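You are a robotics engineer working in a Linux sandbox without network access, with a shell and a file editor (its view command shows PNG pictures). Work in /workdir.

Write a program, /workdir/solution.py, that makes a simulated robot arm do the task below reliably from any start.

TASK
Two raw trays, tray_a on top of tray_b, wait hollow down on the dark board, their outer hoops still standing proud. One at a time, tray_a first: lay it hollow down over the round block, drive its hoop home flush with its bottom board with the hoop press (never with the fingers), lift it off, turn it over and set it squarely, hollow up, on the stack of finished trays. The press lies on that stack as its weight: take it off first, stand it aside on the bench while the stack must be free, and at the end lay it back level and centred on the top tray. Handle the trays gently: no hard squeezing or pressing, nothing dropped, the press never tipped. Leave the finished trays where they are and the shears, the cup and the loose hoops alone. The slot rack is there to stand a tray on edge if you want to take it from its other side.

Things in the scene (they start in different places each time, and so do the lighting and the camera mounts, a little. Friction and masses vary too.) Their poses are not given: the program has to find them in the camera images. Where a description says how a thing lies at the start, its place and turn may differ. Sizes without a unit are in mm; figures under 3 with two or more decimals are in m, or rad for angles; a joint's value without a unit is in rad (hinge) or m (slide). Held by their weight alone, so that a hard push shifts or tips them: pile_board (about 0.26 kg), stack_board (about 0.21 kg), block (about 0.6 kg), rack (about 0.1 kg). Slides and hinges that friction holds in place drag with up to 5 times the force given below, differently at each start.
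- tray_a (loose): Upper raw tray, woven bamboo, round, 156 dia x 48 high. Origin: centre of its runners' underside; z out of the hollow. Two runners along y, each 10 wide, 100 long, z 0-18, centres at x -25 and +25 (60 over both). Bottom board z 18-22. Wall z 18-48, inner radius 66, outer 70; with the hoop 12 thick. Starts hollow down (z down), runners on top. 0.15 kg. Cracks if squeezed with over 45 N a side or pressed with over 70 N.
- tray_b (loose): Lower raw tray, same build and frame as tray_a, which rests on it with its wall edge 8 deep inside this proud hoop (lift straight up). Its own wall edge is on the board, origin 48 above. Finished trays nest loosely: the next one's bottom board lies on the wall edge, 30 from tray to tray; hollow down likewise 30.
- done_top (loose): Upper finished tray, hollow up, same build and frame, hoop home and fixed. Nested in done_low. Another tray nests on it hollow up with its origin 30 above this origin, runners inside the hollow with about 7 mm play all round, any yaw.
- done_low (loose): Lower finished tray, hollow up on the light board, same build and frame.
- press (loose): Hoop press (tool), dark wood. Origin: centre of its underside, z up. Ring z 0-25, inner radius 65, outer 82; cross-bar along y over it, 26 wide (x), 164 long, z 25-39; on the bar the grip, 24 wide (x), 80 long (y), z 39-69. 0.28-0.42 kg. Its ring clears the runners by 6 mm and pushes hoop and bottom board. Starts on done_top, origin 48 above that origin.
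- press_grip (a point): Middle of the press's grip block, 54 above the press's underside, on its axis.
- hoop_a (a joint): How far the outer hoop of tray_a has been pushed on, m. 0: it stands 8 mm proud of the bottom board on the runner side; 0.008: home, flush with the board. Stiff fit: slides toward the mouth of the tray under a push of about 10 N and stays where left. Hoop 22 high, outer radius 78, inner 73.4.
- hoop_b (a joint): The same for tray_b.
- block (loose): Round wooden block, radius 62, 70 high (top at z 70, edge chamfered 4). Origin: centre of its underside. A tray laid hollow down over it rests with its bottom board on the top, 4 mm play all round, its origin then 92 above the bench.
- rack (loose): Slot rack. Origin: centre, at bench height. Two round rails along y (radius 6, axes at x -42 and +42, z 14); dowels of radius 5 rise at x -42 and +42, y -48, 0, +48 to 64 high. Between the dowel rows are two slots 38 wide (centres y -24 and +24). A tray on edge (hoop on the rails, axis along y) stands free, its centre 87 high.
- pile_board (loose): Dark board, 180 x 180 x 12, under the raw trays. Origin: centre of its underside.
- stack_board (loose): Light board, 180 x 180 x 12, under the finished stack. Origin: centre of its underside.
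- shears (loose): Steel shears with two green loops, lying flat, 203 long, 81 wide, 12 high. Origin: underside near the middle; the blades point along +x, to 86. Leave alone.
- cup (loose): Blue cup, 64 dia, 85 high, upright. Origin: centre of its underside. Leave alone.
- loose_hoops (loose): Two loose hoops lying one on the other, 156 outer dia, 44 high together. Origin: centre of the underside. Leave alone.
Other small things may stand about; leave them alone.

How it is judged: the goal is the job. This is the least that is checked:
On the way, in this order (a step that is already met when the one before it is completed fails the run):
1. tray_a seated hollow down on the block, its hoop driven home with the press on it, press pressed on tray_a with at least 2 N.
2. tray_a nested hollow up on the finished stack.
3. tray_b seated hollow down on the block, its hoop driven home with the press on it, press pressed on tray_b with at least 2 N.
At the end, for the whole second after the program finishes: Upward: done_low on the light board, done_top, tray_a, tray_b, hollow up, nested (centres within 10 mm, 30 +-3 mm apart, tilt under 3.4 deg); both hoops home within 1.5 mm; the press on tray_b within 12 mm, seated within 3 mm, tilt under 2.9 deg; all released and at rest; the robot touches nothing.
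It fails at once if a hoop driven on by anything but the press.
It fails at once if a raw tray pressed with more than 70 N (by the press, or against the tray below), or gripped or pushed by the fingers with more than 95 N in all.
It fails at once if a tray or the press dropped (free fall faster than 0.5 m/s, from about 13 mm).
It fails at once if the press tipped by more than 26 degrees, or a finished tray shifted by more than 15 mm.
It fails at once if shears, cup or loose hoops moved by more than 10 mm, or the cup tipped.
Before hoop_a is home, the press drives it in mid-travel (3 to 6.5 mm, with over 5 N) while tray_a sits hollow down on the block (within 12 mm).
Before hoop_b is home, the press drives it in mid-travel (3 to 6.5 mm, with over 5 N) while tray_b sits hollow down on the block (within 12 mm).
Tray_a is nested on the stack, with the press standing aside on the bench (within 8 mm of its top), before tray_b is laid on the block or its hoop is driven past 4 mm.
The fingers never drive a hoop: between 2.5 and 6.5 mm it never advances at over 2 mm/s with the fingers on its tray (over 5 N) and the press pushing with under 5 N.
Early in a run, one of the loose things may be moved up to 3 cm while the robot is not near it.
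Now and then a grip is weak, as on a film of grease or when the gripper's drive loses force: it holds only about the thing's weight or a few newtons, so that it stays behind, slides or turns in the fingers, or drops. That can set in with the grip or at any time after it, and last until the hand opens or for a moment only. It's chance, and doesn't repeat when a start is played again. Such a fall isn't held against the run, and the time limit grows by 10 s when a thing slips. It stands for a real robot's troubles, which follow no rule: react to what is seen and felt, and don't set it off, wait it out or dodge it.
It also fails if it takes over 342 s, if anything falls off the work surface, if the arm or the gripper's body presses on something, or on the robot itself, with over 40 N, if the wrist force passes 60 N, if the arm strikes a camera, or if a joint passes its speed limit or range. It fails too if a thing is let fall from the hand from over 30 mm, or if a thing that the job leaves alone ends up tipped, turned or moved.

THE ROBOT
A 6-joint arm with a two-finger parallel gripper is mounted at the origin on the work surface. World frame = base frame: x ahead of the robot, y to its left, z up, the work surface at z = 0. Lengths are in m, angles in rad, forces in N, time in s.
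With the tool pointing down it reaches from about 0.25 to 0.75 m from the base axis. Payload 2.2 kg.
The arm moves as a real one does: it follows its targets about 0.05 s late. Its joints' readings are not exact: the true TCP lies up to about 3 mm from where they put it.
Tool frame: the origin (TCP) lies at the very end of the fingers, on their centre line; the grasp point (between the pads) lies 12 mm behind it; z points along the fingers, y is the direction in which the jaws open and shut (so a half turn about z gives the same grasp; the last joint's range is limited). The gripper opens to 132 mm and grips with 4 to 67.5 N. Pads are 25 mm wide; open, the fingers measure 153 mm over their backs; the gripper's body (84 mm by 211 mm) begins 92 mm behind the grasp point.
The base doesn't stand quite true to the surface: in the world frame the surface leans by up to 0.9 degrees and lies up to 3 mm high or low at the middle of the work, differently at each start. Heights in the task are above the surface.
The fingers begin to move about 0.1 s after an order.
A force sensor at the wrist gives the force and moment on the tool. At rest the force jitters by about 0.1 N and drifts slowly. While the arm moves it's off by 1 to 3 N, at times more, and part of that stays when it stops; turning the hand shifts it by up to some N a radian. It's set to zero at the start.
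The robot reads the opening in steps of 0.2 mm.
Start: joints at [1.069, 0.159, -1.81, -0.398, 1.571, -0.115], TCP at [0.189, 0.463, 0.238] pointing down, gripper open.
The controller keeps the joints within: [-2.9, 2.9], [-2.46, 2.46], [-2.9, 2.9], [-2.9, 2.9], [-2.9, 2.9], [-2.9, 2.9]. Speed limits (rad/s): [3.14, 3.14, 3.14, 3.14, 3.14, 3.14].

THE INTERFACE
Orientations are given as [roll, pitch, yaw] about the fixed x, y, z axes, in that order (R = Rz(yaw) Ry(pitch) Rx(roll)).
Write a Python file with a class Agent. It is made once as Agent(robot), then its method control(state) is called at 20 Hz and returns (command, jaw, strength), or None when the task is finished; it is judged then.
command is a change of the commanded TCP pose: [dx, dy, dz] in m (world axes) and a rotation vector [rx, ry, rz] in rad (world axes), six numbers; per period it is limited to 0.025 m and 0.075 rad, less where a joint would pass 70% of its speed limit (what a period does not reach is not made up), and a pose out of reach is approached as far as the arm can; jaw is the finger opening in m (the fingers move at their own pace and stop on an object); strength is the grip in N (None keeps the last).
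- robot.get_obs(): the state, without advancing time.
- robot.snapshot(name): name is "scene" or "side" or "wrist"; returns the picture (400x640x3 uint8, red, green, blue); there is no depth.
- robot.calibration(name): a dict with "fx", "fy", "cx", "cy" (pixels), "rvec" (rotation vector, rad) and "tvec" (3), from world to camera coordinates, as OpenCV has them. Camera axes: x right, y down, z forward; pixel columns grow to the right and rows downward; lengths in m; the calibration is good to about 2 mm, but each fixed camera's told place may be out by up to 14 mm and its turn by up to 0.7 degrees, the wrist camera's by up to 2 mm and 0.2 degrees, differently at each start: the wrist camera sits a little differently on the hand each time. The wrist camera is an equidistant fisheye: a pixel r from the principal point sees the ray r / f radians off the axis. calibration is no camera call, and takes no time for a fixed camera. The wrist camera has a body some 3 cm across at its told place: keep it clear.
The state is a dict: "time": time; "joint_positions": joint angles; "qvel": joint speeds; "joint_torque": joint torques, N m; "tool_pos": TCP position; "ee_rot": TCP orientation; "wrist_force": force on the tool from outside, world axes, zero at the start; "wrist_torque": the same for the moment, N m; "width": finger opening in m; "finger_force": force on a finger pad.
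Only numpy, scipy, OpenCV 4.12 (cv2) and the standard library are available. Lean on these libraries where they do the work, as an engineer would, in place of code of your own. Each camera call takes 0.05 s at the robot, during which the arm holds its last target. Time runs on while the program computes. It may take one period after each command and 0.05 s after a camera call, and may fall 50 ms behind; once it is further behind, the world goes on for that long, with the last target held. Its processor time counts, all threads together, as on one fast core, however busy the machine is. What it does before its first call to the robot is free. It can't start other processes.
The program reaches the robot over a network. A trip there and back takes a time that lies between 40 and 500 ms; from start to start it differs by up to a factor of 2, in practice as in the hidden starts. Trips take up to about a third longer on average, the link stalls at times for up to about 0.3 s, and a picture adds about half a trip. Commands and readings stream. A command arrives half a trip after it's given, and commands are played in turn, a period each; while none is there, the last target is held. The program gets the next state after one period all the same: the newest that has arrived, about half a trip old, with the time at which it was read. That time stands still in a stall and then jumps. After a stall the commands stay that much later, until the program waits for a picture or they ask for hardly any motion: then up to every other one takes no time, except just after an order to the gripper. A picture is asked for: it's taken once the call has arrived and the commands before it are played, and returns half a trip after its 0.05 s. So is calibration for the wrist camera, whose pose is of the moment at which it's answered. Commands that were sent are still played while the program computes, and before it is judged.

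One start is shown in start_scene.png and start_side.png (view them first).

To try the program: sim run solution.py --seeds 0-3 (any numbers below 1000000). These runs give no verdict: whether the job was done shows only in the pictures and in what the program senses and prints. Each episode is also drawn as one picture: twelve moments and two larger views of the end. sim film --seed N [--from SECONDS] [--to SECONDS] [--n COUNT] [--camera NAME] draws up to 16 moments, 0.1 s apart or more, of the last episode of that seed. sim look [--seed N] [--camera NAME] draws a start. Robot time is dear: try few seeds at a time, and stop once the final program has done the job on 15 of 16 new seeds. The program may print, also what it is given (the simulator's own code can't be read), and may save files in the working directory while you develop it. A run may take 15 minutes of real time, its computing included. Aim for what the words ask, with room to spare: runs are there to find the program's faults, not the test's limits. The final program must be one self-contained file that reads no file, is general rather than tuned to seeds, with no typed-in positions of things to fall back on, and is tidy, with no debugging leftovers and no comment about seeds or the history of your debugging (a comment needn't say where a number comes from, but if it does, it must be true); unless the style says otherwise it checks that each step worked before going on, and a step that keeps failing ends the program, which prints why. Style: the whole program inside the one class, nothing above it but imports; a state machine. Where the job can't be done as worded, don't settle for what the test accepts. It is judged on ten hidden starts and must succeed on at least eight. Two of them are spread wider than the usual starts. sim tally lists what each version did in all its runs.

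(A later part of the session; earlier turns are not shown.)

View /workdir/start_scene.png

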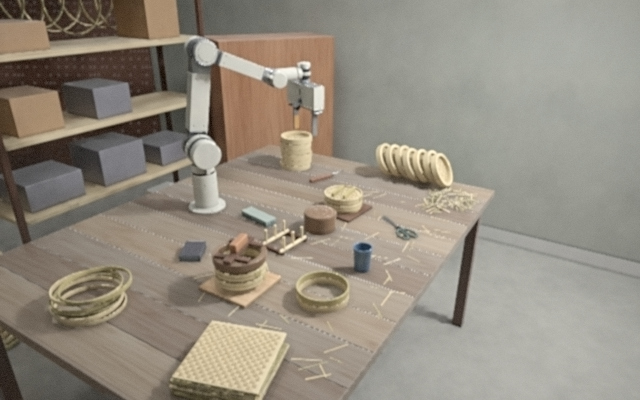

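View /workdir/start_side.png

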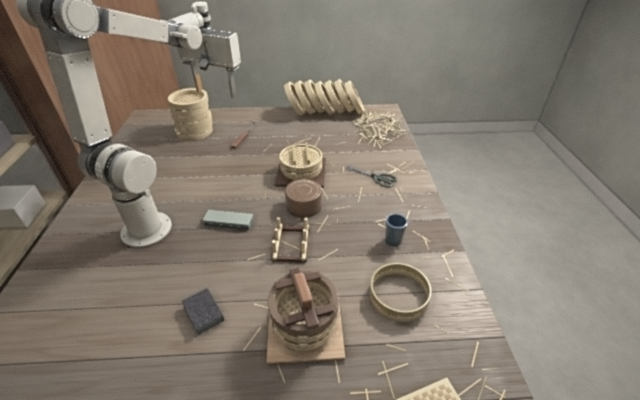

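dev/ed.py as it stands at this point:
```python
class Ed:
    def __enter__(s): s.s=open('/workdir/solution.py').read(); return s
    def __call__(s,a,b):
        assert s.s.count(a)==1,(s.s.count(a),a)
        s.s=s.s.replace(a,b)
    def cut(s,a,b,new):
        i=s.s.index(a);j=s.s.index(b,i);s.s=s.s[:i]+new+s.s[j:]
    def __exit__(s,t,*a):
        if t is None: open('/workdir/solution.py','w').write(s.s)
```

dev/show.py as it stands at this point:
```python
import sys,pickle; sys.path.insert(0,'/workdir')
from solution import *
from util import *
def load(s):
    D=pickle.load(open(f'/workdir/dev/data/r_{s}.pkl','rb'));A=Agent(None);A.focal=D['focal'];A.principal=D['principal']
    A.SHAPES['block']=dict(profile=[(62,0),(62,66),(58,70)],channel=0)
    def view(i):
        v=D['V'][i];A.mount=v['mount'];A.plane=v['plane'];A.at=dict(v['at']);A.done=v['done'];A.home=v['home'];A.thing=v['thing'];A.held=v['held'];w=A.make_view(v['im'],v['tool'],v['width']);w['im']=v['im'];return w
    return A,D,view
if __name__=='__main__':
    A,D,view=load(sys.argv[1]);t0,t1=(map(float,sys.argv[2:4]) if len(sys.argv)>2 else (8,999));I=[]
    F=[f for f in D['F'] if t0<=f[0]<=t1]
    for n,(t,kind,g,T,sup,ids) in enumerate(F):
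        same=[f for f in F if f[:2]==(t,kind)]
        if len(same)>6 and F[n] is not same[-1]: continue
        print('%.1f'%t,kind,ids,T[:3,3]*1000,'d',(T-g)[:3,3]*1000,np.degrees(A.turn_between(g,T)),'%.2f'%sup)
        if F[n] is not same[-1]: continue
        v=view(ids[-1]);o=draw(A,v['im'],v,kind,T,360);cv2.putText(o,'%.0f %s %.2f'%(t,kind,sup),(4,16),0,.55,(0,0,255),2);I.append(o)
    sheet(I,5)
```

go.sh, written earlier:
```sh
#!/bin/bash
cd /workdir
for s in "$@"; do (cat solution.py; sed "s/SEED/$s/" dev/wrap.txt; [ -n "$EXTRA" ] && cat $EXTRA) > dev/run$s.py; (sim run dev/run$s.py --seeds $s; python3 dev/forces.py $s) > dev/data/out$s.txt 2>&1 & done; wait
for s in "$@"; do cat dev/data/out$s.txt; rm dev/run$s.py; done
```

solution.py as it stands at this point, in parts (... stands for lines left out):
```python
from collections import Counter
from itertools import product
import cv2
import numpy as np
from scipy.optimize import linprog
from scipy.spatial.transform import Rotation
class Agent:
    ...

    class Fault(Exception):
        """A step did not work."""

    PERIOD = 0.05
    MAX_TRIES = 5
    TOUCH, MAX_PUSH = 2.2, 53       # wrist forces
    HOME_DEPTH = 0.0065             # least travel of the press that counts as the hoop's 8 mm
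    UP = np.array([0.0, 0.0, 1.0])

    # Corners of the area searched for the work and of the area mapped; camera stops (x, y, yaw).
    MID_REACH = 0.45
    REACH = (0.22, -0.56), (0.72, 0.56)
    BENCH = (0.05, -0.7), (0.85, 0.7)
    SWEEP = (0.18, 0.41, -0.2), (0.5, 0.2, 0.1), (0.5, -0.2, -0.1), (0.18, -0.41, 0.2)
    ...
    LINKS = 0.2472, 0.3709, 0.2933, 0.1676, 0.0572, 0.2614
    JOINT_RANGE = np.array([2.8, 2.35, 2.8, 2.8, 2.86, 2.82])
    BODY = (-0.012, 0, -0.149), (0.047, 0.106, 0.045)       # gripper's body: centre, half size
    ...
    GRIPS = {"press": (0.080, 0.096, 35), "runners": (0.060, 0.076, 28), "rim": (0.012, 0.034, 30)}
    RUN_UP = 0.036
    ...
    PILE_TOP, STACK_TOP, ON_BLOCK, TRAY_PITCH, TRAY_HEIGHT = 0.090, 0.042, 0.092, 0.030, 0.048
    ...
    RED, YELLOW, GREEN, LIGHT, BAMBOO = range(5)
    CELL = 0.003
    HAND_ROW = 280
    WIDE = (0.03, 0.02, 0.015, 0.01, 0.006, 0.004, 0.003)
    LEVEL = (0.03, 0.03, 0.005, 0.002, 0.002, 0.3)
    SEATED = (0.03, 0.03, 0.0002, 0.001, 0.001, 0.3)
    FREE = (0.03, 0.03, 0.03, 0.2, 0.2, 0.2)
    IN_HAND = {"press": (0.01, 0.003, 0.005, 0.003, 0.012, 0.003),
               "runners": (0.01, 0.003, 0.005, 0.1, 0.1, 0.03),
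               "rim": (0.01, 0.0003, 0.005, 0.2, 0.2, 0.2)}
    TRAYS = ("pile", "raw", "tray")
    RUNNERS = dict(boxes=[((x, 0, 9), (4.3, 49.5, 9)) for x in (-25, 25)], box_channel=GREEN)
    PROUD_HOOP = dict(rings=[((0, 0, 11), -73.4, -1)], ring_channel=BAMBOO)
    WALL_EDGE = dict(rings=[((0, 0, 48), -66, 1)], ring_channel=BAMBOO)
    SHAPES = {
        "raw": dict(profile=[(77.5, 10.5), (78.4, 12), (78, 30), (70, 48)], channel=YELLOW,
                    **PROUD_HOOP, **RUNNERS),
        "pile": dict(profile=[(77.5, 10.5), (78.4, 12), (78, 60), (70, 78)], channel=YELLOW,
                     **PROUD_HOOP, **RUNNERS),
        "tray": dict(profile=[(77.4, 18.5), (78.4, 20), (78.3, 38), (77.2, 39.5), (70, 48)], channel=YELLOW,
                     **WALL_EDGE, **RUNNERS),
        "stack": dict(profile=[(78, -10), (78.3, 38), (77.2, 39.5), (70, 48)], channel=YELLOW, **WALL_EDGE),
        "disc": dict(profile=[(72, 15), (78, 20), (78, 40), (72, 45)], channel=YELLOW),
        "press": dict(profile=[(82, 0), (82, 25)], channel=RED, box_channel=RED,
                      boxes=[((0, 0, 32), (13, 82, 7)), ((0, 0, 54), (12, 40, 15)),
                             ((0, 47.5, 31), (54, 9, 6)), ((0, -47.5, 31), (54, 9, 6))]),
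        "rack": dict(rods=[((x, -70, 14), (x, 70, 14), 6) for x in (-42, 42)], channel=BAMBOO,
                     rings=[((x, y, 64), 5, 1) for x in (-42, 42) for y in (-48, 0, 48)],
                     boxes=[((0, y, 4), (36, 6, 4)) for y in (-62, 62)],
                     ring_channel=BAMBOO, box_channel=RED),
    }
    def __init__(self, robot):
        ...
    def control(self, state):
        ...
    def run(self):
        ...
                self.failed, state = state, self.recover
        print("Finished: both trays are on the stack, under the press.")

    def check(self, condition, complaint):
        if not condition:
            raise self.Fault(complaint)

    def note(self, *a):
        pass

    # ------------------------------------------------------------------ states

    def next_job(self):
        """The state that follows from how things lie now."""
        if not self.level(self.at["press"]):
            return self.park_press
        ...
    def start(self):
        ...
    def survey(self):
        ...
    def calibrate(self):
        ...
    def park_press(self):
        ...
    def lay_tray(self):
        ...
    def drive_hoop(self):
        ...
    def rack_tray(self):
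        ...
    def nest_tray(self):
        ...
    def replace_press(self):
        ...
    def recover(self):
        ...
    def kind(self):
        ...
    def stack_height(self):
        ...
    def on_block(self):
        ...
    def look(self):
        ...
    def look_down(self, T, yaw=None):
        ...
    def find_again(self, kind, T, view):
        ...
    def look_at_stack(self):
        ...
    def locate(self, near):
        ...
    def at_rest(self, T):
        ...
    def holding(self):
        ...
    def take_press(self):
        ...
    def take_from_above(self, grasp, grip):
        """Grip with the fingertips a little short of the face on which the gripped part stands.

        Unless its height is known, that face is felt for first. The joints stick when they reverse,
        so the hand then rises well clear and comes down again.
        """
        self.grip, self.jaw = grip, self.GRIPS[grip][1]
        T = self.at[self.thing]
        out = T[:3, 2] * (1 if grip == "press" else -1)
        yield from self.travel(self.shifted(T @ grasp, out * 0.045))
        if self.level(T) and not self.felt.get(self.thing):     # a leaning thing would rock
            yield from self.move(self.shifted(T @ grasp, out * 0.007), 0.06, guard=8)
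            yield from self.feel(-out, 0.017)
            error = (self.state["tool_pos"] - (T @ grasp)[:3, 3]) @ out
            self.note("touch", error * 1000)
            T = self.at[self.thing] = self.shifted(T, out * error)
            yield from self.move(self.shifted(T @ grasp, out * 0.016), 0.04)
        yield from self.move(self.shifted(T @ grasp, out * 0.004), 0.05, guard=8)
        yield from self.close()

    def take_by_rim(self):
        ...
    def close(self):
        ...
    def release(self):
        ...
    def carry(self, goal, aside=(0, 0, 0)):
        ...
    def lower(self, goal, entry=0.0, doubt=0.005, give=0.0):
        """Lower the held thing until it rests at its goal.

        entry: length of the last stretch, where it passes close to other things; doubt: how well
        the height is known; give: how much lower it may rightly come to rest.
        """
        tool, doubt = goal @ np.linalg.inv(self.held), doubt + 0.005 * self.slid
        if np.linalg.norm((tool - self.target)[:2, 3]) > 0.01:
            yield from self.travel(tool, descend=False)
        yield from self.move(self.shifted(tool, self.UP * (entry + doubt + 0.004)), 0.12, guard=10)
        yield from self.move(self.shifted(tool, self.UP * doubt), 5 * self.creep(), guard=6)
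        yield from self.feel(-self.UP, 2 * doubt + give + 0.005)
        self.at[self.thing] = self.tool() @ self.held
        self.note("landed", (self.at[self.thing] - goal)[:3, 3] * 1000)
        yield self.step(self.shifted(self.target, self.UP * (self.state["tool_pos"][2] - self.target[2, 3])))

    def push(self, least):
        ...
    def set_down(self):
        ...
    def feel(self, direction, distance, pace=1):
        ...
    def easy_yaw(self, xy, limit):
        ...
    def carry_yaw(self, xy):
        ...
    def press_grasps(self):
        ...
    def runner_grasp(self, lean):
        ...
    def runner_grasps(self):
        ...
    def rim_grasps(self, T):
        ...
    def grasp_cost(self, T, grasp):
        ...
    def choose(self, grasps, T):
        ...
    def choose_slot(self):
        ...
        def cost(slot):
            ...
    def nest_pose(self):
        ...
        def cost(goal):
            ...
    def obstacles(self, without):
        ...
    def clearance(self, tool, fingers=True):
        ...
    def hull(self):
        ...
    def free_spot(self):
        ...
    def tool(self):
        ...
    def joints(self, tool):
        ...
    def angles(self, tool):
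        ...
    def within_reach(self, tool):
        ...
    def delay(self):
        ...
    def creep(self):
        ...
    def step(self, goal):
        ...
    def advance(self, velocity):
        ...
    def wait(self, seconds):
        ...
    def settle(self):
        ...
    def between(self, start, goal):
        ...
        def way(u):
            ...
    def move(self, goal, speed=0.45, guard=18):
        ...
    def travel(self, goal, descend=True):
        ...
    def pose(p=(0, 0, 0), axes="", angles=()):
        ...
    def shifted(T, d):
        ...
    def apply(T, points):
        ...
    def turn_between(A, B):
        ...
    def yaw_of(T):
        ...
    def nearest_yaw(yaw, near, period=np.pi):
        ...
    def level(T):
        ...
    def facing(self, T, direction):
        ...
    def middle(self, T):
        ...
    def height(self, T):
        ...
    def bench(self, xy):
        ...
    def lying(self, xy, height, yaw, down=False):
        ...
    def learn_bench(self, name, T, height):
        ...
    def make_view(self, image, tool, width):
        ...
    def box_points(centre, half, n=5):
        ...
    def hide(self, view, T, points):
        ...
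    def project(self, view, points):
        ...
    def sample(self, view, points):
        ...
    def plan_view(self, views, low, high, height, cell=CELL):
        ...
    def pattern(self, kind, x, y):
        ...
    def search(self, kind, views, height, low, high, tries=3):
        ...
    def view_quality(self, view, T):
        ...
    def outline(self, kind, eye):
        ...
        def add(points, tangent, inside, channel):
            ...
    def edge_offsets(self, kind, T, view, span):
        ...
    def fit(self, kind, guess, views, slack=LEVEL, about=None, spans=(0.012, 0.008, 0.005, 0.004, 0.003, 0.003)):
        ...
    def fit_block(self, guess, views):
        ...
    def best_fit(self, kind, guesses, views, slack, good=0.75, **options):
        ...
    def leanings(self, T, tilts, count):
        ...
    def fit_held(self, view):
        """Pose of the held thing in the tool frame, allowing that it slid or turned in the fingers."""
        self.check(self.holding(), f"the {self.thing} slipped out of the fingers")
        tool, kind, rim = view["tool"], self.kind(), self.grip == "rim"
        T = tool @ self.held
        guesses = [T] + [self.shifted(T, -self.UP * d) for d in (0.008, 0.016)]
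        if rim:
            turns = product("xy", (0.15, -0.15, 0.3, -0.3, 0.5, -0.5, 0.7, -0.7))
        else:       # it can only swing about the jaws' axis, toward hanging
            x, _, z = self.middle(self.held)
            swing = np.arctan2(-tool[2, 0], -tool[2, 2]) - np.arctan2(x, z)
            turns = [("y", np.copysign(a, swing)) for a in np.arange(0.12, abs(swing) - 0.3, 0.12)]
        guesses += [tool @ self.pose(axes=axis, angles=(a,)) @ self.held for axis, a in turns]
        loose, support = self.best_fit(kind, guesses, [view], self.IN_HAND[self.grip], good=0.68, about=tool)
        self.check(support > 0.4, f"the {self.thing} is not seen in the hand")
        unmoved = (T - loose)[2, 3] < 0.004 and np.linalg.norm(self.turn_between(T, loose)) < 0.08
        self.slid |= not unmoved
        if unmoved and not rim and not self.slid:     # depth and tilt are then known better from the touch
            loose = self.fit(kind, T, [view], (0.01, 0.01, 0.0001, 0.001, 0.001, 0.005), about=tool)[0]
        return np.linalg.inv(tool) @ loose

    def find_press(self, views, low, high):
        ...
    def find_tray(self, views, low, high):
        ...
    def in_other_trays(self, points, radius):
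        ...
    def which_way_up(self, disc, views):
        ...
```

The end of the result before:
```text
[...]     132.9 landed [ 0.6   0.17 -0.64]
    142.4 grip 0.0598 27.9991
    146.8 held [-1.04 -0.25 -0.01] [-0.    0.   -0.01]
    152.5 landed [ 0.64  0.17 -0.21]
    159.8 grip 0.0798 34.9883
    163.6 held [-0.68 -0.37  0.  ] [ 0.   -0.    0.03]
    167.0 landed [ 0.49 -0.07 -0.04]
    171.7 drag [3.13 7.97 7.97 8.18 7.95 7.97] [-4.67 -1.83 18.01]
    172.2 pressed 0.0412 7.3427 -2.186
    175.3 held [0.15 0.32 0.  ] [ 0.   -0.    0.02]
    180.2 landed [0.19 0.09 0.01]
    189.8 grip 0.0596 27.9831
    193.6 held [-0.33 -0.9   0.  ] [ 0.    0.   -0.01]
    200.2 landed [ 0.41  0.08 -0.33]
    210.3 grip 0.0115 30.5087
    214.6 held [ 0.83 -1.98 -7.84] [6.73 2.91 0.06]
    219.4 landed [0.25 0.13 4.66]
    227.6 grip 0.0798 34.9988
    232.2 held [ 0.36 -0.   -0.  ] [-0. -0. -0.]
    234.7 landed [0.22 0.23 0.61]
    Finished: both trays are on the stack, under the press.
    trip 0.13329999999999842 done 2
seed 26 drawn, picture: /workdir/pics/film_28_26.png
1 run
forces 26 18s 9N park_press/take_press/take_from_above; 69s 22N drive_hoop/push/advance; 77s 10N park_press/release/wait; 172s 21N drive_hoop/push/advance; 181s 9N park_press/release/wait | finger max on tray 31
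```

```bash
cd /workdir/dev; python3 - <<'E'
from ed import Ed
import re,shutil
with Ed() as r:
    r('''        yield from self.move(self.shifted(tool, self.UP * (entry + doubt + 0.004)), 0.12, guard=10)
''','''        near = self.shifted(tool, self.UP * (entry + doubt + 0.004))
        if self.target[2, 3] > near[2, 3] + 0.06:
            yield from self.move(self.shifted(near, self.UP * 0.045), 0.12, guard=10)
        yield from self.move(near, 0.033, guard=7)
''')
    r('''out * 0.007), 0.06, guard=8)
            yield from self.feel(-out, 0.017)''','''out * 0.009), 0.04, guard=8)
            yield from self.feel(-out, 0.019)''')
    r("out * 0.004), 0.05, guard=8","out * 0.004), 0.04, guard=8")
    r("HOME_DEPTH = 0.0065  ","HOME_DEPTH = 0.006   ")
shutil.copy('../solution.py','with_notes.py')
with Ed() as r:
    r('''    def note(self, *a):
        pass

''','')
    r.s=re.sub(r' *self\.note\(.*\n','',r.s)
E
cd ..; awk 'length>118{print FILENAME": "FNR}' solution.py; sed -n 1,560p solution.py
```

```text
from collections import Counter
from itertools import product

import cv2
import numpy as np
from scipy.optimize import linprog
from scipy.spatial.transform import Rotation


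class Agent:
    """Drives the hoops of two raw trays home and nests the trays on the finished stack.

    A state machine. Each state is a generator that yields one command a period and returns the
    next state; a failed check raises Fault, which leads to the state `recover`.
    Poses are 4x4 matrices in m. Everything is found with the wrist camera and by touch.
    """

    class Fault(Exception):
        """A step did not work."""

    PERIOD = 0.05
    MAX_TRIES = 5
    TOUCH, MAX_PUSH = 2.2, 53       # wrist forces
    HOME_DEPTH = 0.006              # least travel of the press that counts as the hoop's 8 mm
    UP = np.array([0.0, 0.0, 1.0])

    # Corners of the area searched for the work and of the area mapped; camera stops (x, y, yaw).
    MID_REACH = 0.45
    REACH = (0.22, -0.56), (0.72, 0.56)
    BENCH = (0.05, -0.7), (0.85, 0.7)
    SWEEP = (0.18, 0.41, -0.2), (0.5, 0.2, 0.1), (0.5, -0.2, -0.1), (0.18, -0.41, 0.2)

    # Arm: shoulder height, upper arm, forearm, wrist link, sideways offset, wrist to TCP.
    LINKS = 0.2472, 0.3709, 0.2933, 0.1676, 0.0572, 0.2614
    JOINT_RANGE = np.array([2.8, 2.35, 2.8, 2.8, 2.86, 2.82])
    BODY = (-0.012, 0, -0.149), (0.047, 0.106, 0.045)       # gripper's body: centre, half size

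    # Grips: width of the part held, opening beforehand, force.
    GRIPS = {"press": (0.080, 0.096, 35), "runners": (0.060, 0.076, 28), "rim": (0.012, 0.034, 30)}
    RUN_UP = 0.036

    # Heights of origins above the bench.
    PILE_TOP, STACK_TOP, ON_BLOCK, TRAY_PITCH, TRAY_HEIGHT = 0.090, 0.042, 0.092, 0.030, 0.048

    # Vision. Shapes are in mm: a turned profile (r, z), boxes (centre, half size), rods (ends,
    # radius) and rings (centre, radius, side seen from; a negative radius is an inner edge).
    RED, YELLOW, GREEN, LIGHT, BAMBOO = range(5)
    CELL = 0.003
    HAND_ROW = 280
    WIDE = (0.03, 0.02, 0.015, 0.01, 0.006, 0.004, 0.003)
    LEVEL = (0.03, 0.03, 0.005, 0.002, 0.002, 0.3)
    SEATED = (0.03, 0.03, 0.0002, 0.001, 0.001, 0.3)
    FREE = (0.03, 0.03, 0.03, 0.2, 0.2, 0.2)
    IN_HAND = {"press": (0.01, 0.003, 0.005, 0.003, 0.012, 0.003),
               "runners": (0.01, 0.003, 0.005, 0.1, 0.1, 0.03),
               "rim": (0.01, 0.0003, 0.005, 0.2, 0.2, 0.2)}
    TRAYS = ("pile", "raw", "tray")
    RUNNERS = dict(boxes=[((x, 0, 9), (4.3, 49.5, 9)) for x in (-25, 25)], box_channel=GREEN)
    PROUD_HOOP = dict(rings=[((0, 0, 11), -73.4, -1)], ring_channel=BAMBOO)
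    WALL_EDGE = dict(rings=[((0, 0, 48), -66, 1)], ring_channel=BAMBOO)
    SHAPES = {
        "raw": dict(profile=[(77.5, 10.5), (78.4, 12), (78, 30), (70, 48)], channel=YELLOW,
                    **PROUD_HOOP, **RUNNERS),
        "pile": dict(profile=[(77.5, 10.5), (78.4, 12), (78, 60), (70, 78)], channel=YELLOW,
                     **PROUD_HOOP, **RUNNERS),
        "tray": dict(profile=[(77.4, 18.5), (78.4, 20), (78.3, 38), (77.2, 39.5), (70, 48)], channel=YELLOW,
                     **WALL_EDGE, **RUNNERS),
        "stack": dict(profile=[(78, -10), (78.3, 38), (77.2, 39.5), (70, 48)], channel=YELLOW, **WALL_EDGE),
        "disc": dict(profile=[(72, 15), (78, 20), (78, 40), (72, 45)], channel=YELLOW),
        "press": dict(profile=[(82, 0), (82, 25)], channel=RED, box_channel=RED,
                      boxes=[((0, 0, 32), (13, 82, 7)), ((0, 0, 54), (12, 40, 15)),
                             ((0, 47.5, 31), (54, 9, 6)), ((0, -47.5, 31), (54, 9, 6))]),
        "rack": dict(rods=[((x, -70, 14), (x, 70, 14), 6) for x in (-42, 42)], channel=BAMBOO,
                     rings=[((x, y, 64), 5, 1) for x in (-42, 42) for y in (-48, 0, 48)],
                     boxes=[((0, y, 4), (36, 6, 4)) for y in (-62, 62)],
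                     ring_channel=BAMBOO, box_channel=RED),
    }

    def __init__(self, robot):
        cv2.setNumThreads(1)
        self.robot = robot
        self.at = {}                # poses of press, block, rack, cup, pile, stack (its top tray), tray
        self.levels = {}            # points of the bench, found by touch
        self.plane = np.zeros(3)    # bench height and slopes
        self.done = 0               # trays nested so far
        self.home = False           # the hoop of the tray in work is home
        self.parked = False         # the press stands aside
        self.stack_seen = False     # the stack's pose is fresh
        self.felt = {}              # whether a thing's height is known by touch
        self.thing = None           # what is being handled: "press" or "tray"
        self.grip = None            # by which part
        self.held = None            # its pose in the tool frame while it is in the hand
        self.slid = False           # it may have moved in the fingers since they closed
        self.jaw, self.strength = 0.02, 10
        self.trips = []             # network round trips measured
        self.failed = None          # the state that failed last
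        self.failures = Counter()
        self.machine = self.run()

    def control(self, state):
        self.state = state
        command = next(self.machine, None)
        return None if command is None else (command, self.jaw, self.strength)

    def run(self):
        state = self.start
        while state:
            try:
                state = yield from state()
            except self.Fault as fault:
                print(f"{self.state['time']:.0f} s, {state.__name__}: {fault}")
                self.failures[state, self.done] += 1
                if self.failures[state, self.done] >= self.MAX_TRIES:
                    print(f"Stopping: {state.__name__} keeps failing ({fault}).")
                    return
                self.failed, state = state, self.recover
        print("Finished: both trays are on the stack, under the press.")

    def check(self, condition, complaint):
        if not condition:
            raise self.Fault(complaint)

    # ------------------------------------------------------------------ states

    def next_job(self):
        """The state that follows from how things lie now."""
        if not self.level(self.at["press"]):
            return self.park_press
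        if self.done == 2:
            return self.replace_press
        if self.on_block() and not self.home:
            return self.drive_hoop
        if not self.parked:
            return self.park_press
        tray = self.at["tray"]
        if self.home and tray[2, 2] > -0.4:
            return self.nest_tray
        if self.on_block() and abs(tray[:3, 1] @ self.at["rack"][:3, 1]) > 0.9:
            return self.rack_tray
        return self.lay_tray

    def start(self):
        """Read the lens and the camera's place on the hand."""
        self.target = self.tool()
        lens = yield from self.settle()
        self.focal, self.principal = np.array([[lens["fx"], lens["fy"]], [lens["cx"], lens["cy"]]])
        camera = self.pose(lens["tvec"])
        camera[:3, :3] = Rotation.from_rotvec(lens["rvec"]).as_matrix()
        self.mount = np.linalg.inv(camera @ self.tool())
        return self.survey

    def survey(self):
        """Sweep the camera over the bench and find everything roughly."""
        self.overview, sag = [], []
        for x, y, yaw in self.SWEEP:
            yield from self.move(self.pose((x, y, 0.34), "zx", (yaw, np.pi)))
            self.overview.append((yield from self.look()))
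            sag.append(self.state["tool_pos"] - self.target[:3, 3])
        self.target = self.shifted(self.target, np.mean(sag, 0))
        for name, height in (("rack", 0), ("block", 0), ("pile", self.PILE_TOP),
                             ("press", self.STACK_TOP + self.TRAY_HEIGHT)):
            self.at[name], support = self.search(name, self.overview, height, *self.REACH)
            self.check(support > 0.25, f"the {name} is not seen")
        grid, maps, _ = self.plan_view(self.overview, *self.BENCH, 0.06)
        blue = cv2.blur(-maps[..., self.YELLOW] - 1.2 * maps[..., self.RED], (15, 15))
        if blue.max() > 0.35:       # else the cup stands beyond the area worked in
            self.at["cup"] = self.lying(grid.reshape(-1, 3)[blue.argmax()], 0, 0)
        self.at["stack"] = self.lying(self.at["press"][:2, 3], self.STACK_TOP, 0)
        self.at["tray"] = self.at["pile"]
        self.spot = self.free_spot()
        return self.calibrate

    def calibrate(self):
        """Two looks at the press, the hand turned between them, correct the camera's told place."""
        T = self.at["press"]
        yaw = self.angles(T @ self.choose(self.press_grasps(), T))[0]
        views = []
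        for turn in (np.copysign(1.6, np.arctan2(T[1, 3], T[0, 3]) - yaw), 0):
            views.append((yield from self.look_down(T, yaw + turn)))
            T = self.find_again("press", T, views[-1])
        a, b = (self.fit("press", T, [view], self.SEATED)[0][:2, 3] for view in views)
        error = np.linalg.solve((views[0]["tool"] - views[1]["tool"])[:2, :2], a - b)
        self.check(np.linalg.norm(error) < 0.006, "the two looks at the press disagree")
        self.mount[:2, 3] -= error
        self.at["press"], self.at["stack"] = T, self.shifted(T, -self.UP * self.TRAY_HEIGHT)
        return self.park_press

    def park_press(self):
        """Stand the press aside on the bench."""
        if self.held is None:
            yield from self.take_press()
            self.learn_bench("stack", self.at["press"], self.stack_height() + self.TRAY_HEIGHT)
        goal = self.lying(self.spot, 0, self.carry_yaw(self.spot))
        yield from self.carry(goal)
        yield from self.lower(goal, doubt=0.005 if "spot" in self.levels else 0.01)
        self.felt["press"] = self.learn_bench("spot", self.at["press"], 0)
        yield from self.release()
        self.parked = True
        return self.next_job()

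    def lay_tray(self):
        """Take the tray by its runners and lay it over the block, runners in line with the rack."""
        if self.held is None:
            self.thing, T = "tray", self.at["tray"]
            self.check(T[2, 2] < 0.3, "the raw tray lies with its runners underneath")
            view = yield from self.look_down(T, self.angles(T @ self.choose(self.runner_grasps(), T))[0])
            T = self.at["tray"] = self.find_again(self.kind(), T, view)
            yield from self.take_from_above(self.choose(self.runner_grasps(), T), "runners")
            if np.linalg.norm((T - self.at["pile"])[:2, 3]) < 0.04 and self.learn_bench(
                    "pile", self.at["tray"], self.PILE_TOP - self.done * self.TRAY_PITCH):
                self.at["pile"] = T
        yaw = self.nearest_yaw(self.yaw_of(self.at["rack"]), self.yaw_of(self.at["tray"]))
        goal = self.lying(self.at["block"][:2, 3], self.ON_BLOCK, yaw, down=True)
        aside = min((s * goal[:3, 0] for s in (-0.165, 0.165)),
                    key=lambda d: abs(np.linalg.norm(goal[:2, 3] + d[:2]) - 0.42))
        view = yield from self.carry(goal, aside)
        block, support = self.fit_block(self.at["block"], [view])
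        self.check(support > 0.4, "the block is not seen")
        self.at["block"] = block
        yield from self.lower(self.lying(block[:2, 3], self.ON_BLOCK, yaw, down=True), entry=0.026)
        self.felt["tray"] = self.learn_bench("block", self.at["tray"], self.ON_BLOCK)
        yield from self.release()
        view = yield from self.look_down(self.at["tray"])
        self.at["tray"], support = self.fit(self.kind(), self.at["tray"], [view], self.SEATED)
        self.check(support > 0.45 and self.on_block(), "the tray is not seated on the block")
        return self.next_job()

    def drive_hoop(self):
        """Push the press down on the hoop until the hoop has slid to its stop."""
        if self.held is None:
            yield from self.take_press()
        xy = self.at["tray"][:2, 3]
        goal = self.lying(xy, self.ON_BLOCK - 0.010, self.carry_yaw(xy))
        yield from self.carry(goal)
        yield from self.lower(goal, entry=0.010, give=0.008)
        head_start = max(goal[2, 3] - self.at["press"][2, 3], 0)
        self.strength = 60
        views = [(yield from self.look())]
        yield from self.push(self.HOME_DEPTH - head_start)
        views.append((yield from self.look()))
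        felt = (views[0]["tool"] - views[1]["tool"])[2, 3]
        before, after = (self.fit("press", view["tool"] @ self.held, [view])[0] for view in views)
        slip = felt - (before - after)[2, 3]
        if slip > 0.0025:
            self.held, self.slid, felt = self.pose((0, 0, -slip)) @ self.held, True, felt - slip
        yield from self.move(views[0]["tool"], 0.02)
        self.strength = self.GRIPS["press"][2]
        self.check(head_start + felt > self.HOME_DEPTH, "the hoop is not home")
        self.home = True
        return self.park_press

    def rack_tray(self):
        """First quarter turn: lift the tray off the block and stand it on edge in the rack."""
        if self.held is None:
            if not self.stack_seen:
                yield from self.look_at_stack()
            self.thing, T = "tray", self.at["tray"]
            rack = self.lying(self.at["rack"][:2, 3], 0, self.yaw_of(self.at["rack"]))
            self.at["rack"] = self.find_again("rack", rack, (yield from self.look_down(rack)))
            self.slot = self.choose_slot()
            mouth = (self.at["rack"] @ self.slot)[:3, 2]
            view = yield from self.look_down(T, np.arctan2(-mouth[1], -mouth[0]))
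            T, support = self.fit("tray", T, [view], self.SEATED)
            self.check(support > 0.45, "the tray is not seen on the block")
            self.at["tray"] = self.facing(T, mouth)
            yield from self.take_from_above(self.runner_grasp(np.pi / 4), "runners")
        view = yield from self.carry(self.at["rack"] @ self.slot)
        self.at["rack"] = self.find_again("rack", self.at["rack"], view)
        yield from self.lower(self.at["rack"] @ self.slot, entry=0.045, doubt=0.006)
        yield from self.release()
        return self.nest_tray

    def nest_tray(self):
        """Second quarter turn: take the tray by its rim and set it hollow up on the stack."""
        if self.held is None:
            if not self.stack_seen:
                yield from self.look_at_stack()
            yield from self.take_by_rim()
        goal = self.nest_pose()
        aside = (self.at["rack"] - goal)[:3, 3] * (1, 1, 0)
        yield from self.carry(goal, 0.16 * aside / np.linalg.norm(aside))
        yield from self.lower(goal, entry=0.018, doubt=0.005)
        yield from self.release()
        view = yield from self.look_down(goal)
        T, support = self.fit("stack", goal, [view])
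        miss = (T - goal)[:3, 3]
        self.check(support > 0.45 and np.hypot(*miss[:2]) < 0.007 and abs(miss[2]) < 0.007,
                   "the tray is not nested squarely")
        self.done, self.home, self.stack_seen = self.done + 1, False, True
        self.at["stack"] = self.lying(T[:2, 3], self.stack_height(), 0)
        self.at["tray"] = self.lying(self.at["pile"][:2, 3], self.PILE_TOP - self.TRAY_PITCH,
                                     self.yaw_of(self.at["pile"]), down=True)
        self.felt["tray"] = "pile" in self.levels
        return self.next_job()

    def replace_press(self):
        """Lay the press back on top of the stack."""
        if self.held is None:
            if not self.stack_seen:
                yield from self.look_at_stack()
            yield from self.take_press()
        xy = self.at["stack"][:2, 3]
        goal = self.lying(xy, self.stack_height() + self.TRAY_HEIGHT, self.carry_yaw(xy))
        yield from self.carry(goal)
        yield from self.lower(goal)
        yield from self.release()
        view = yield from self.look_down(goal)
        T, support = self.fit("press", goal, [view])
        self.check(support > 0.45 and np.linalg.norm((T - goal)[:2, 3]) < 0.006,
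                   "the press is not centred on the stack")
        return None

    def recover(self):
        """Get clear, find out where things are now, and take up the job from there."""
        yield from self.settle()
        if self.thing is None:
            return self.survey
        if self.held is not None and self.holding():
            yield from self.move(self.within_reach(self.shifted(self.target, self.UP * 0.02)), 0.04)
            if self.failed != self.recover and self.failures[self.failed, self.done] % 2:
                return self.failed
            if self.failed == self.rack_tray:
                return self.lay_tray
            yield from self.set_down()
        last_seen = self.at[self.thing] if self.held is None else self.last_held
        yield from self.release()
        clear = self.shifted(self.target, self.UP * max(0.24 - self.target[2, 3], 0))
        yield from self.move(self.within_reach(clear), 0.25)
        self.felt[self.thing] = False
        yield from self.locate(last_seen)
        if self.thing == "press" and self.done < 2 and self.on_block():
            if np.linalg.norm((self.at["press"] - self.at["tray"])[:2, 3]) > 0.1:
                self.thing = "tray"
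                yield from self.locate(self.at["tray"])
        return self.next_job()

    # ------------------------------------------------------------------ looking

    def kind(self):
        return "press" if self.thing == "press" else "tray" if self.home else "raw"

    def stack_height(self):
        return self.STACK_TOP + self.done * self.TRAY_PITCH

    def on_block(self):
        T = self.at["tray"]
        return (np.linalg.norm((T - self.at["block"])[:2, 3]) < 0.009 and T[2, 2] < -0.99
                and abs(self.height(T) - self.ON_BLOCK) < 0.007)

    def look(self):
        yield from self.wait(0.25)
        image = self.robot.snapshot("wrist")
        self.state = self.robot.get_obs()
        return self.make_view(image, self.tool(), self.state["width"])

    def look_down(self, T, yaw=None):
        """A picture with the camera straight above a thing."""
        if yaw is None:
            yaw = self.easy_yaw(T[:2, 3], 2.2)
        above = self.pose(self.middle(T), "zx", (yaw, np.pi)) @ self.pose((-0.04, 0.01, -0.115))
        yield from self.travel(self.within_reach(above))
        return (yield from self.look())

    def find_again(self, kind, T, view):
        """A thing's pose from a close picture; one that lies level may have been moved a little."""
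        if self.level(T):
            found, support = self.search(kind, [view], self.height(T), T[:2, 3] - 0.045, T[:2, 3] + 0.045, 1)
            found = self.facing(found, T[:3, 1])
            found, support = max((found, support), self.fit(kind, T, [view]), key=lambda f: f[1])
        else:
            found, support = self.fit(kind, T, [view])
        self.check(support > 0.4, f"the {kind} is not where it was")
        if kind == self.kind() and self.felt.get(self.thing):
            found[2, 3] = T[2, 3]
        return found

    def look_at_stack(self):
        """Refresh the stack's pose, unless something lies on it."""
        T = self.lying(self.at["stack"][:2, 3], self.stack_height(), 0)
        if all(np.linalg.norm((self.at[name] - T)[:2, 3]) > 0.12 for name in ("press", "tray")):
            view = yield from self.look_down(T)
            found = self.find_again("stack", T, view)
            self.at["stack"] = self.lying(found[:2, 3], self.stack_height(), 0)
            if "stack" in self.levels:      # its felt height corrects the camera's
                self.mount[2, 3] += 0.7 * np.clip((found - self.at["stack"])[2, 3], -0.004, 0.004)
            self.stack_seen = True

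    def locate(self, near):
        """Find the handled thing, however it lies, around the pose it was last known in."""
        T = self.at[self.thing]
        if self.level(T) and np.linalg.norm((near - T)[:3, 3]) < 0.04 and self.failed != self.recover:
            view = yield from self.look_down(T)
            found, support = self.fit(self.kind(), T, [view])
            if support > 0.72 and np.linalg.norm((found - T)[:3, 3]) < 0.007:    # it stayed where it was
                self.at[self.thing] = found
                return
        self.stack_seen, self.felt = False, {}
        yaw, views = self.easy_yaw(near[:2, 3], 1.6), []
        for height, reach in ((0.26, 0.13), (0.36, 0.3)):
            for x, y in ((-0.04, 0.12), (-0.04, -0.1), (0.04, 0.01)):
                above = self.pose((*near[:2, 3], height), "zx", (yaw, np.pi)) @ self.pose((x, y, 0))
                yield from self.move(self.within_reach(above))
                views.append((yield from self.look()))
            finder = self.find_press if self.thing == "press" else self.find_tray
            T, support = finder(views[-3:], near[:2, 3] - reach, near[:2, 3] + reach)
            if support > 0.45:
                break
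        self.check(support > 0.35, f"the {self.thing} cannot be found")
        self.at[self.thing] = self.at_rest(T)
        for name in ("block", "rack"):
            xy = self.at[name][:2, 3]
            found, support = self.search(name, views, 0, xy - 0.08, xy + 0.08, 1)
            if support > 0.55:
                self.at[name] = found

    def at_rest(self, T):
        """A found pose made level, if it is nearly so and at a height where things can lie flat."""
        down = T[2, 2] < 0
        if self.thing == "press":
            rests = 0, 0.012, 0.074, 0.082, self.stack_height() + self.TRAY_HEIGHT
        else:
            rests = (0.048, 0.060, 0.091) if down else (0, 0.012, self.stack_height() + self.TRAY_PITCH)
        if abs(T[2, 2]) > 0.995 and abs(np.subtract(rests, self.height(T))).min() < 0.0045:
            return self.lying(T[:2, 3], self.height(T), self.yaw_of(T), down)
        return T

    # ------------------------------------------------------------------ handling

    def holding(self):
        return self.state["width"] > self.GRIPS[self.grip][0] - 0.009

    def take_press(self):
        self.thing, T = "press", self.at["press"]
        view = yield from self.look_down(T, self.angles(T @ self.choose(self.press_grasps(), T))[0])
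        T = self.at["press"] = self.find_again("press", T, view)
        self.parked = False
        yield from self.take_from_above(self.choose(self.press_grasps(), T), "press")

    def take_from_above(self, grasp, grip):
        """Grip with the fingertips a little short of the face on which the gripped part stands.

        Unless its height is known, that face is felt for first. The joints stick when they reverse,
        so the hand then rises well clear and comes down again.
        """
        self.grip, self.jaw = grip, self.GRIPS[grip][1]
        T = self.at[self.thing]
        out = T[:3, 2] * (1 if grip == "press" else -1)
        yield from self.travel(self.shifted(T @ grasp, out * 0.045))
        if self.level(T) and not self.felt.get(self.thing):     # a leaning thing would rock
            yield from self.move(self.shifted(T @ grasp, out * 0.009), 0.04, guard=8)
            yield from self.feel(-out, 0.019)
            error = (self.state["tool_pos"] - (T @ grasp)[:3, 3]) @ out
            T = self.at[self.thing] = self.shifted(T, out * error)
            yield from self.move(self.shifted(T @ grasp, out * 0.016), 0.04)
        yield from self.move(self.shifted(T @ grasp, out * 0.004), 0.04, guard=8)
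        yield from self.close()

    def take_by_rim(self):
        """Pinch wall and hoop, one finger inside the hollow."""
        self.thing, self.grip, self.jaw = "tray", "rim", self.GRIPS["rim"][1]
        T = self.at["tray"]
        yaw, pitch, _ = self.angles(T @ self.choose(self.rim_grasps(T), T))
        before = self.pose(self.middle(T), "zyx", (yaw, 0.55 * pitch, np.pi)) @ self.pose((-0.02, 0, -0.15))
        yield from self.travel(self.within_reach(before))
        views = [(yield from self.look())]
        T, support = self.best_fit("tray", self.leanings(T, (0.15,), 4), views, self.FREE)
        self.check(support > 0.45, "the tray does not stand where it was left")
        grasp, back = self.choose(self.rim_grasps(T), T), self.pose((0, 0, -self.RUN_UP))
        self.at["tray"] = T
        yield from self.travel(T @ grasp @ back)
        views.append((yield from self.look()))
        T = self.at["tray"] = self.fit("tray", T, views, self.FREE, spans=(0.005, 0.004, 0.003))[0]
        yield from self.move(T @ grasp, 0.04, guard=8)
        yield from self.close()

    def close(self):
        """Meet the part softly, then squeeze."""
        width, _, force = self.GRIPS[self.grip]
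        self.strength = 10
        for self.jaw in np.linspace(self.jaw, width - 0.004, 8):
            yield np.zeros(6)
        self.jaw, self.strength = 0.0, force
        yield from self.wait(0.25)
        yield from self.settle()
        self.check(abs(self.state["width"] - width) < 0.005, "the fingers missed their hold")
        self.check(self.state["finger_force"] > 0.5 * force, "the grip is weak")
        self.held = np.linalg.inv(self.tool()) @ self.at[self.thing]
        self.last_held, self.slid = self.at[self.thing], False
        yield from self.move(self.shifted(self.target, self.UP * 0.005), 0.015)

    def release(self):
        self.held = None
        if self.grip:
            self.jaw = max(self.GRIPS[self.grip][1], self.state["width"])
        yield from self.wait(0.4)
        yield from self.move(self.target @ self.pose((0, 0, -0.005)), 0.015)
        yield from self.move(self.within_reach(self.target @ self.pose((0, 0, -0.032))), 0.1)

    def carry(self, goal, aside=(0, 0, 0)):
        """Bring the held thing over (or beside) its goal and see how it sits in the hand."""
        for _ in range(3):
            self.check(self.clearance(goal @ np.linalg.inv(self.held), fingers=False) > 0.003,
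                       f"the {self.thing} cannot be put in place as it is held")
            tool = self.shifted(goal, aside) @ np.linalg.inv(self.held)
            yield from self.travel(self.within_reach(tool), descend=False)
            view = yield from self.look()
            before, self.held = self.held, self.fit_held(view)
            if np.linalg.norm(self.turn_between(before, self.held)) < 0.15:
                self.hide(view, view["tool"] @ self.held, self.hull())
                return view
        raise self.Fault(f"the {self.thing} keeps turning in the fingers")

    def lower(self, goal, entry=0.0, doubt=0.005, give=0.0):
        """Lower the held thing until it rests at its goal.

        entry: length of the last stretch, where it passes close to other things; doubt: how well
        the height is known; give: how much lower it may rightly come to rest.
        """
        tool, doubt = goal @ np.linalg.inv(self.held), doubt + 0.005 * self.slid
        if np.linalg.norm((tool - self.target)[:2, 3]) > 0.01:
            yield from self.travel(tool, descend=False)
        near = self.shifted(tool, self.UP * (entry + doubt + 0.004))
        if self.target[2, 3] > near[2, 3] + 0.06:
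            yield from self.move(self.shifted(near, self.UP * 0.045), 0.12, guard=10)
        yield from self.move(near, 0.033, guard=7)
        yield from self.move(self.shifted(tool, self.UP * doubt), 5 * self.creep(), guard=6)
        yield from self.feel(-self.UP, 2 * doubt + give + 0.005)
        self.at[self.thing] = self.tool() @ self.held
        yield self.step(self.shifted(self.target, self.UP * (self.state["tool_pos"][2] - self.target[2, 3])))

    def push(self, least):
        """Push straight down by at least a distance, until the force rises without further give."""
        start, deepest = self.state["tool_pos"], 0.0
        drag = [self.state["wrist_force"][2]] * 3
        while np.linalg.norm(self.state["wrist_force"]) < self.MAX_PUSH:
            offset, force = start - self.state["tool_pos"], self.state["wrist_force"][2]
            self.check(offset[2] < 0.02, "the press meets no stop")
            if offset[2] > deepest + 0.0003:
                deepest = offset[2]
                drag.append(force)
            if offset[2] > least and force > drag[-3] + 10:
                break
            speed = self.creep() * (0.8 if force < 35 else 0.35)
            yield from self.advance(offset * (1, 1, 0) * 0.3 / self.delay() - self.UP * speed)

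    def set_down(self):
        """Put the held thing on bare bench, as level as the hand allows."""
        T, xy = self.target @ self.held, self.free_spot()
        goal = self.lying(xy, 0, self.yaw_of(T))
        if self.grip == "runners":
            goal = self.lying(xy, self.TRAY_HEIGHT, self.yaw_of(T), down=True)
        if self.clearance(goal @ np.linalg.inv(self.held), fingers=False) < 0:
            goal = self.shifted(T, (*xy, 0.05) - self.middle(T))
        yield from self.travel(goal @ np.linalg.inv(self.held), descend=False)
        yield from self.move(self.shifted(goal, self.UP * 0.04) @ np.linalg.inv(self.held), 0.04, guard=8)
        yield from self.feel(-self.UP, self.target[2, 3], pace=2)
        self.last_held = self.tool() @ self.held
        yield self.step(self.tool())

    def feel(self, direction, distance, pace=1):
```

```bash
cd /workdir/dev; python3 - <<'E'
from ed import Ed
with Ed() as r:
    r("        self.stack_seen, self.felt = False, {}\n","        self.at[self.thing], self.stack_seen, self.felt = near, False, {}\n")
    r("np.arange(0.12, abs(swing) - 0.3, 0.12)]","np.arange(0.15, abs(swing) + 0.2, 0.15) if abs(swing) > 0.45]")
    r('''        for x, y, yaw in self.SWEEP:
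            yield from self.move(self.pose((x, y, 0.34)''','''        aside = 0.03 * (0, 2, -2, 1, -1)[self.failures[self.survey, 0]]      # glare moves with the view
        for x, y, yaw in self.SWEEP:
            yield from self.move(self.pose((x, y + aside, 0.34)''')
    r("support > 0.25, f","support > (0.5 if name == \"block\" else 0.3), f")
    r("tries=3","tries=5")
    r("entry=0.018, doubt=0.005","entry=0.018")
    r("    RUN_UP = 0.036\n","    RUN_UP = 0.036                  # straight approach to a grasp\n")
    r.cut("    # Vision. Shapes","    LEVEL =",'''    # Vision: colour channels, cell size of plan views, first picture row that the hand hides.
    RED, YELLOW, GREEN, LIGHT, BAMBOO = range(5)
    CELL = 0.003
    HAND_ROW = 280

    # For `fit`: the spans for a rough guess, and the slack for each way a thing may lie or be held.
    WIDE = (0.03, 0.02, 0.015, 0.01, 0.006, 0.004, 0.003)
''')
    r('''    TRAYS = (''','''
    # Outlines in mm: a turned profile (r, z), boxes (centre, half size), rods (ends, radius) and
    # rings (centre, radius, side seen from; a negative radius is an inner edge).
    TRAYS = (''')
    r("self.target = self.tool()\n        lens","self.target = self.tool()       # the commanded pose\n        lens")
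E
python3 - <<'E'
from show import *
for s in (2,3,4,5,6,7,8,14,15,19,24,26,28):
    A,D,view=load(s);t=D['F'][0][0]
    print(s,{k:[round(float(f[4]),2) for f in D['F'] if f[0]==t and f[1]==k] for k in('rack','block','pile','press')},'min later',{k:round(float(min(max(g[4] for g in D['F'] if g[:2]==f[:2]) for f in D['F'] if f[0]>t and f[1]==k)),2) for k in set(f[1] for f in D['F'] if f[0]>t)-{'disc'}})
E
cat > d2.txt <<'E'

Logged = Agent
class Agent(Logged):
    PLAN=[('rack_tray/carry',8),('nest_tray/carry',10)];n=0;weak=False
    def control(s,st):
        c=super().control(st)
        if c is None: return c
        if c[1]>0: s.weak=False
        if s.PLAN and s.where().startswith(s.PLAN[0][0]):
            s.n+=np.hypot(*c[0][:2])>1e-5
            if s.n>=s.PLAN[0][1]: s.note('TEST FADE'); s.weak=True; s.n=0; s.PLAN=s.PLAN[1:]
        return c[0],c[1],4 if s.weak else c[2]
E
cd ..; (EXTRA=dev/d1.txt dev/go.sh 19 > a.txt & EXTRA=dev/d2.txt dev/go.sh 13 > c.txt ; wait); cat a.txt c.txt
```

```text
2 {'rack': [0.78, 0.39, 0.49], 'block': [0.94, 0.94, 0.45], 'pile': [0.88, 0.11, 0.09], 'press': [0.65, 0.31, 0.14]} min later {'raw': 0.77, 'tray': 0.73, 'rack': 0.73, 'press': 0.71, 'stack': 0.82, 'block': 0.85}
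3 {'rack': [0.76, 0.46, 0.39], 'block': [0.98, 0.46, 0.16], 'pile': [0.81, 0.07, 0.09], 'press': [0.83, 0.26, 0.2]} min later {'raw': 0.87, 'tray': 0.68, 'rack': 0.64, 'press': 0.72, 'stack': 0.73, 'block': 0.73}
4 {'rack': [0.75, 0.45, 0.37], 'block': [0.9, 0.15, 0.13], 'pile': [0.86, 0.33, 0.05], 'press': [0.72, 0.21, 0.12]} min later {'raw': 0.72, 'tray': 0.63, 'rack': 0.28, 'press': 0.67, 'stack': 0.83, 'block': 0.0}
5 {'rack': [0.8, 0.43, 0.43], 'block': [0.87, 0.11, 0.87], 'pile': [0.67, 0.09, 0.04], 'press': [0.77, 0.15, 0.13]} min later {'raw': 0.86, 'tray': 0.76, 'rack': 0.63, 'press': 0.71, 'stack': 0.69, 'block': 0.66}
6 {'rack': [0.72, 0.4, 0.49], 'block': [0.96, 0.13, 0.96], 'pile': [0.82, 0.13, 0.15], 'press': [0.68, 0.17, 0.1]} min later {'raw': 0.61, 'tray': 0.64, 'rack': 0.0, 'press': 0.65, 'stack': 0.69, 'block': 0.08}
7 {'rack': [0.78, 0.43, 0.44], 'block': [0.72, 0.32, 0.27], 'pile': [0.76, 0.09, 0.07], 'press': [0.7, 0.08, 0.24]} min later {'raw': 0.85, 'tray': 0.68, 'rack': 0.22, 'press': 0.75, 'stack': 0.8, 'block': 0.56}
8 {'rack': [0.74, 0.43, 0.43], 'block': [0.8, 0.32, 0.49], 'pile': [0.73, 0.07, 0.11], 'press': [0.73, 0.22, 0.33]} min later {'raw': 0.87, 'tray': 0.63, 'rack': 0.59, 'press': 0.7, 'stack': 0.77, 'block': 0.0}
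14 {'rack': [0.73, 0.38, 0.36], 'block': [0.93, 0.93, 0.93], 'pile': [0.86, 0.08, 0.06], 'press': [0.65, 0.13, 0.13]} min later {'raw': 0.88, 'tray': 0.72, 'rack': 0.59, 'press': 0.6, 'stack': 0.87, 'block': 0.89}
15 {'rack': [0.75, 0.44, 0.45], 'block': [0.77, 0.7, 0.77], 'pile': [0.79, 0.08, 0.15], 'press': [0.67, 0.24, 0.14]} min later {'raw': 0.91, 'tray': 0.69, 'rack': 0.66, 'press': 0.67, 'stack': 0.87, 'block': 0.98}
19 {'rack': [0.8, 0.5, 0.47], 'block': [0.86, 0.33, 0.13], 'pile': [0.76, 0.12, 0.08], 'press': [0.3, 0.29, 0.1]} min later {'raw': 0.81, 'block': 1.04, 'press': 0.74}
24 {'rack': [0.78, 0.47, 0.47], 'block': [0.91, 0.53, 0.91], 'pile': [0.78, 0.08, 0.17], 'press': [0.77, 0.28, 0.12]} min later {'raw': 0.86, 'tray': 0.73, 'rack': 0.66, 'press': 0.78, 'stack': 0.69, 'block': 0.88}
26 {'rack': [0.68, 0.44, 0.51], 'block': [0.91, 0.12, 0.39], 'pile': [0.81, 0.09, 0.08], 'press': [0.61, 0.23, 0.16]} min later {'raw': 0.87, 'tray': 0.67, 'rack': 0.68, 'press': 0.58, 'stack': 0.78, 'block': 1.08}
28 {'rack': [0.69, 0.37, 0.47], 'block': [1.04, 0.54, 0.32], 'pile': [0.82, 0.15, 0.08], 'press': [0.82, 0.12, 0.13]} min later {'raw': 0.84, 'tray': 0.71, 'rack': 0.71, 'press': 0.63, 'stack': 0.72, 'block': 1.07}
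seed 19: ran (328.37 s, 4.22 s of it while the program computed)
  peaks (forces smoothed over 0.04 s; joint_speed as a share of its limit): {'wrist_N': 24.07, 'joint_speed': 0.54}
  printed:
    8 s, survey: the press is not seen
    18 s, survey: the press is not seen
    116.8 TEST DROP rack_tray/lower/move
    117 s, rack_tray: the tray slipped out of the fingers
    128 s, lay_tray: something is in the way
    189.0 TEST DROP nest_tray/carry/travel/move
    190 s, nest_tray: the tray slipped out of the fingers
    281.5 TEST DROP rack_tray/carry/travel/move
    282 s, rack_tray: the tray slipped out of the fingers
    Finished: both trays are on the stack, under the press.
    trip 0.09169999999998879 done 2
seed 19 drawn, picture: /workdir/pics/film_30_19.png
1 run
forces 19 16s 11N survey/move; 25s 9N survey/move; 25s 9N survey/move; 39s 9N park_press/take_press/take_from_above; 53s 11N park_press/release/wait; 92s 21N drive_hoop/push/advance; 102s 10N park_press/release/wait; 128s 12N recover/settle/wait; 241s 12N drive_hoop/take_press/take_from_above; 246s 8N drive_hoop/carry/travel; 258s 24N drive_hoop/push/advance; 306s 9N replace_press/take_press/look_down; 313s 12N replace_press/take_press/take_from_above | finger max on tray 30
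seed 13: ran (254.43 s, 1.97 s of it while the program computed)
  peaks (forces smoothed over 0.04 s; joint_speed as a share of its limit): {'wrist_N': 23.13, 'joint_speed': 0.52}
  printed:
    90.6 TEST FADE
    111.7 TEST FADE
    116 s, nest_tray: the tray cannot be put in place as it is held
    118 s, nest_tray: the tray slipped out of the fingers
    Finished: both trays are on the stack, under the press.
    trip 0.09159999999999968 done 2
seed 13 drawn, picture: /workdir/pics/film_29_13.png
1 run
forces 13 22s 9N park_press/carry/travel; 69s 22N drive_hoop/push/advance; 80s 8N rack_tray/look_at_stack/look_down; 182s 24N drive_hoop/push/advance | finger max on tray 30
```

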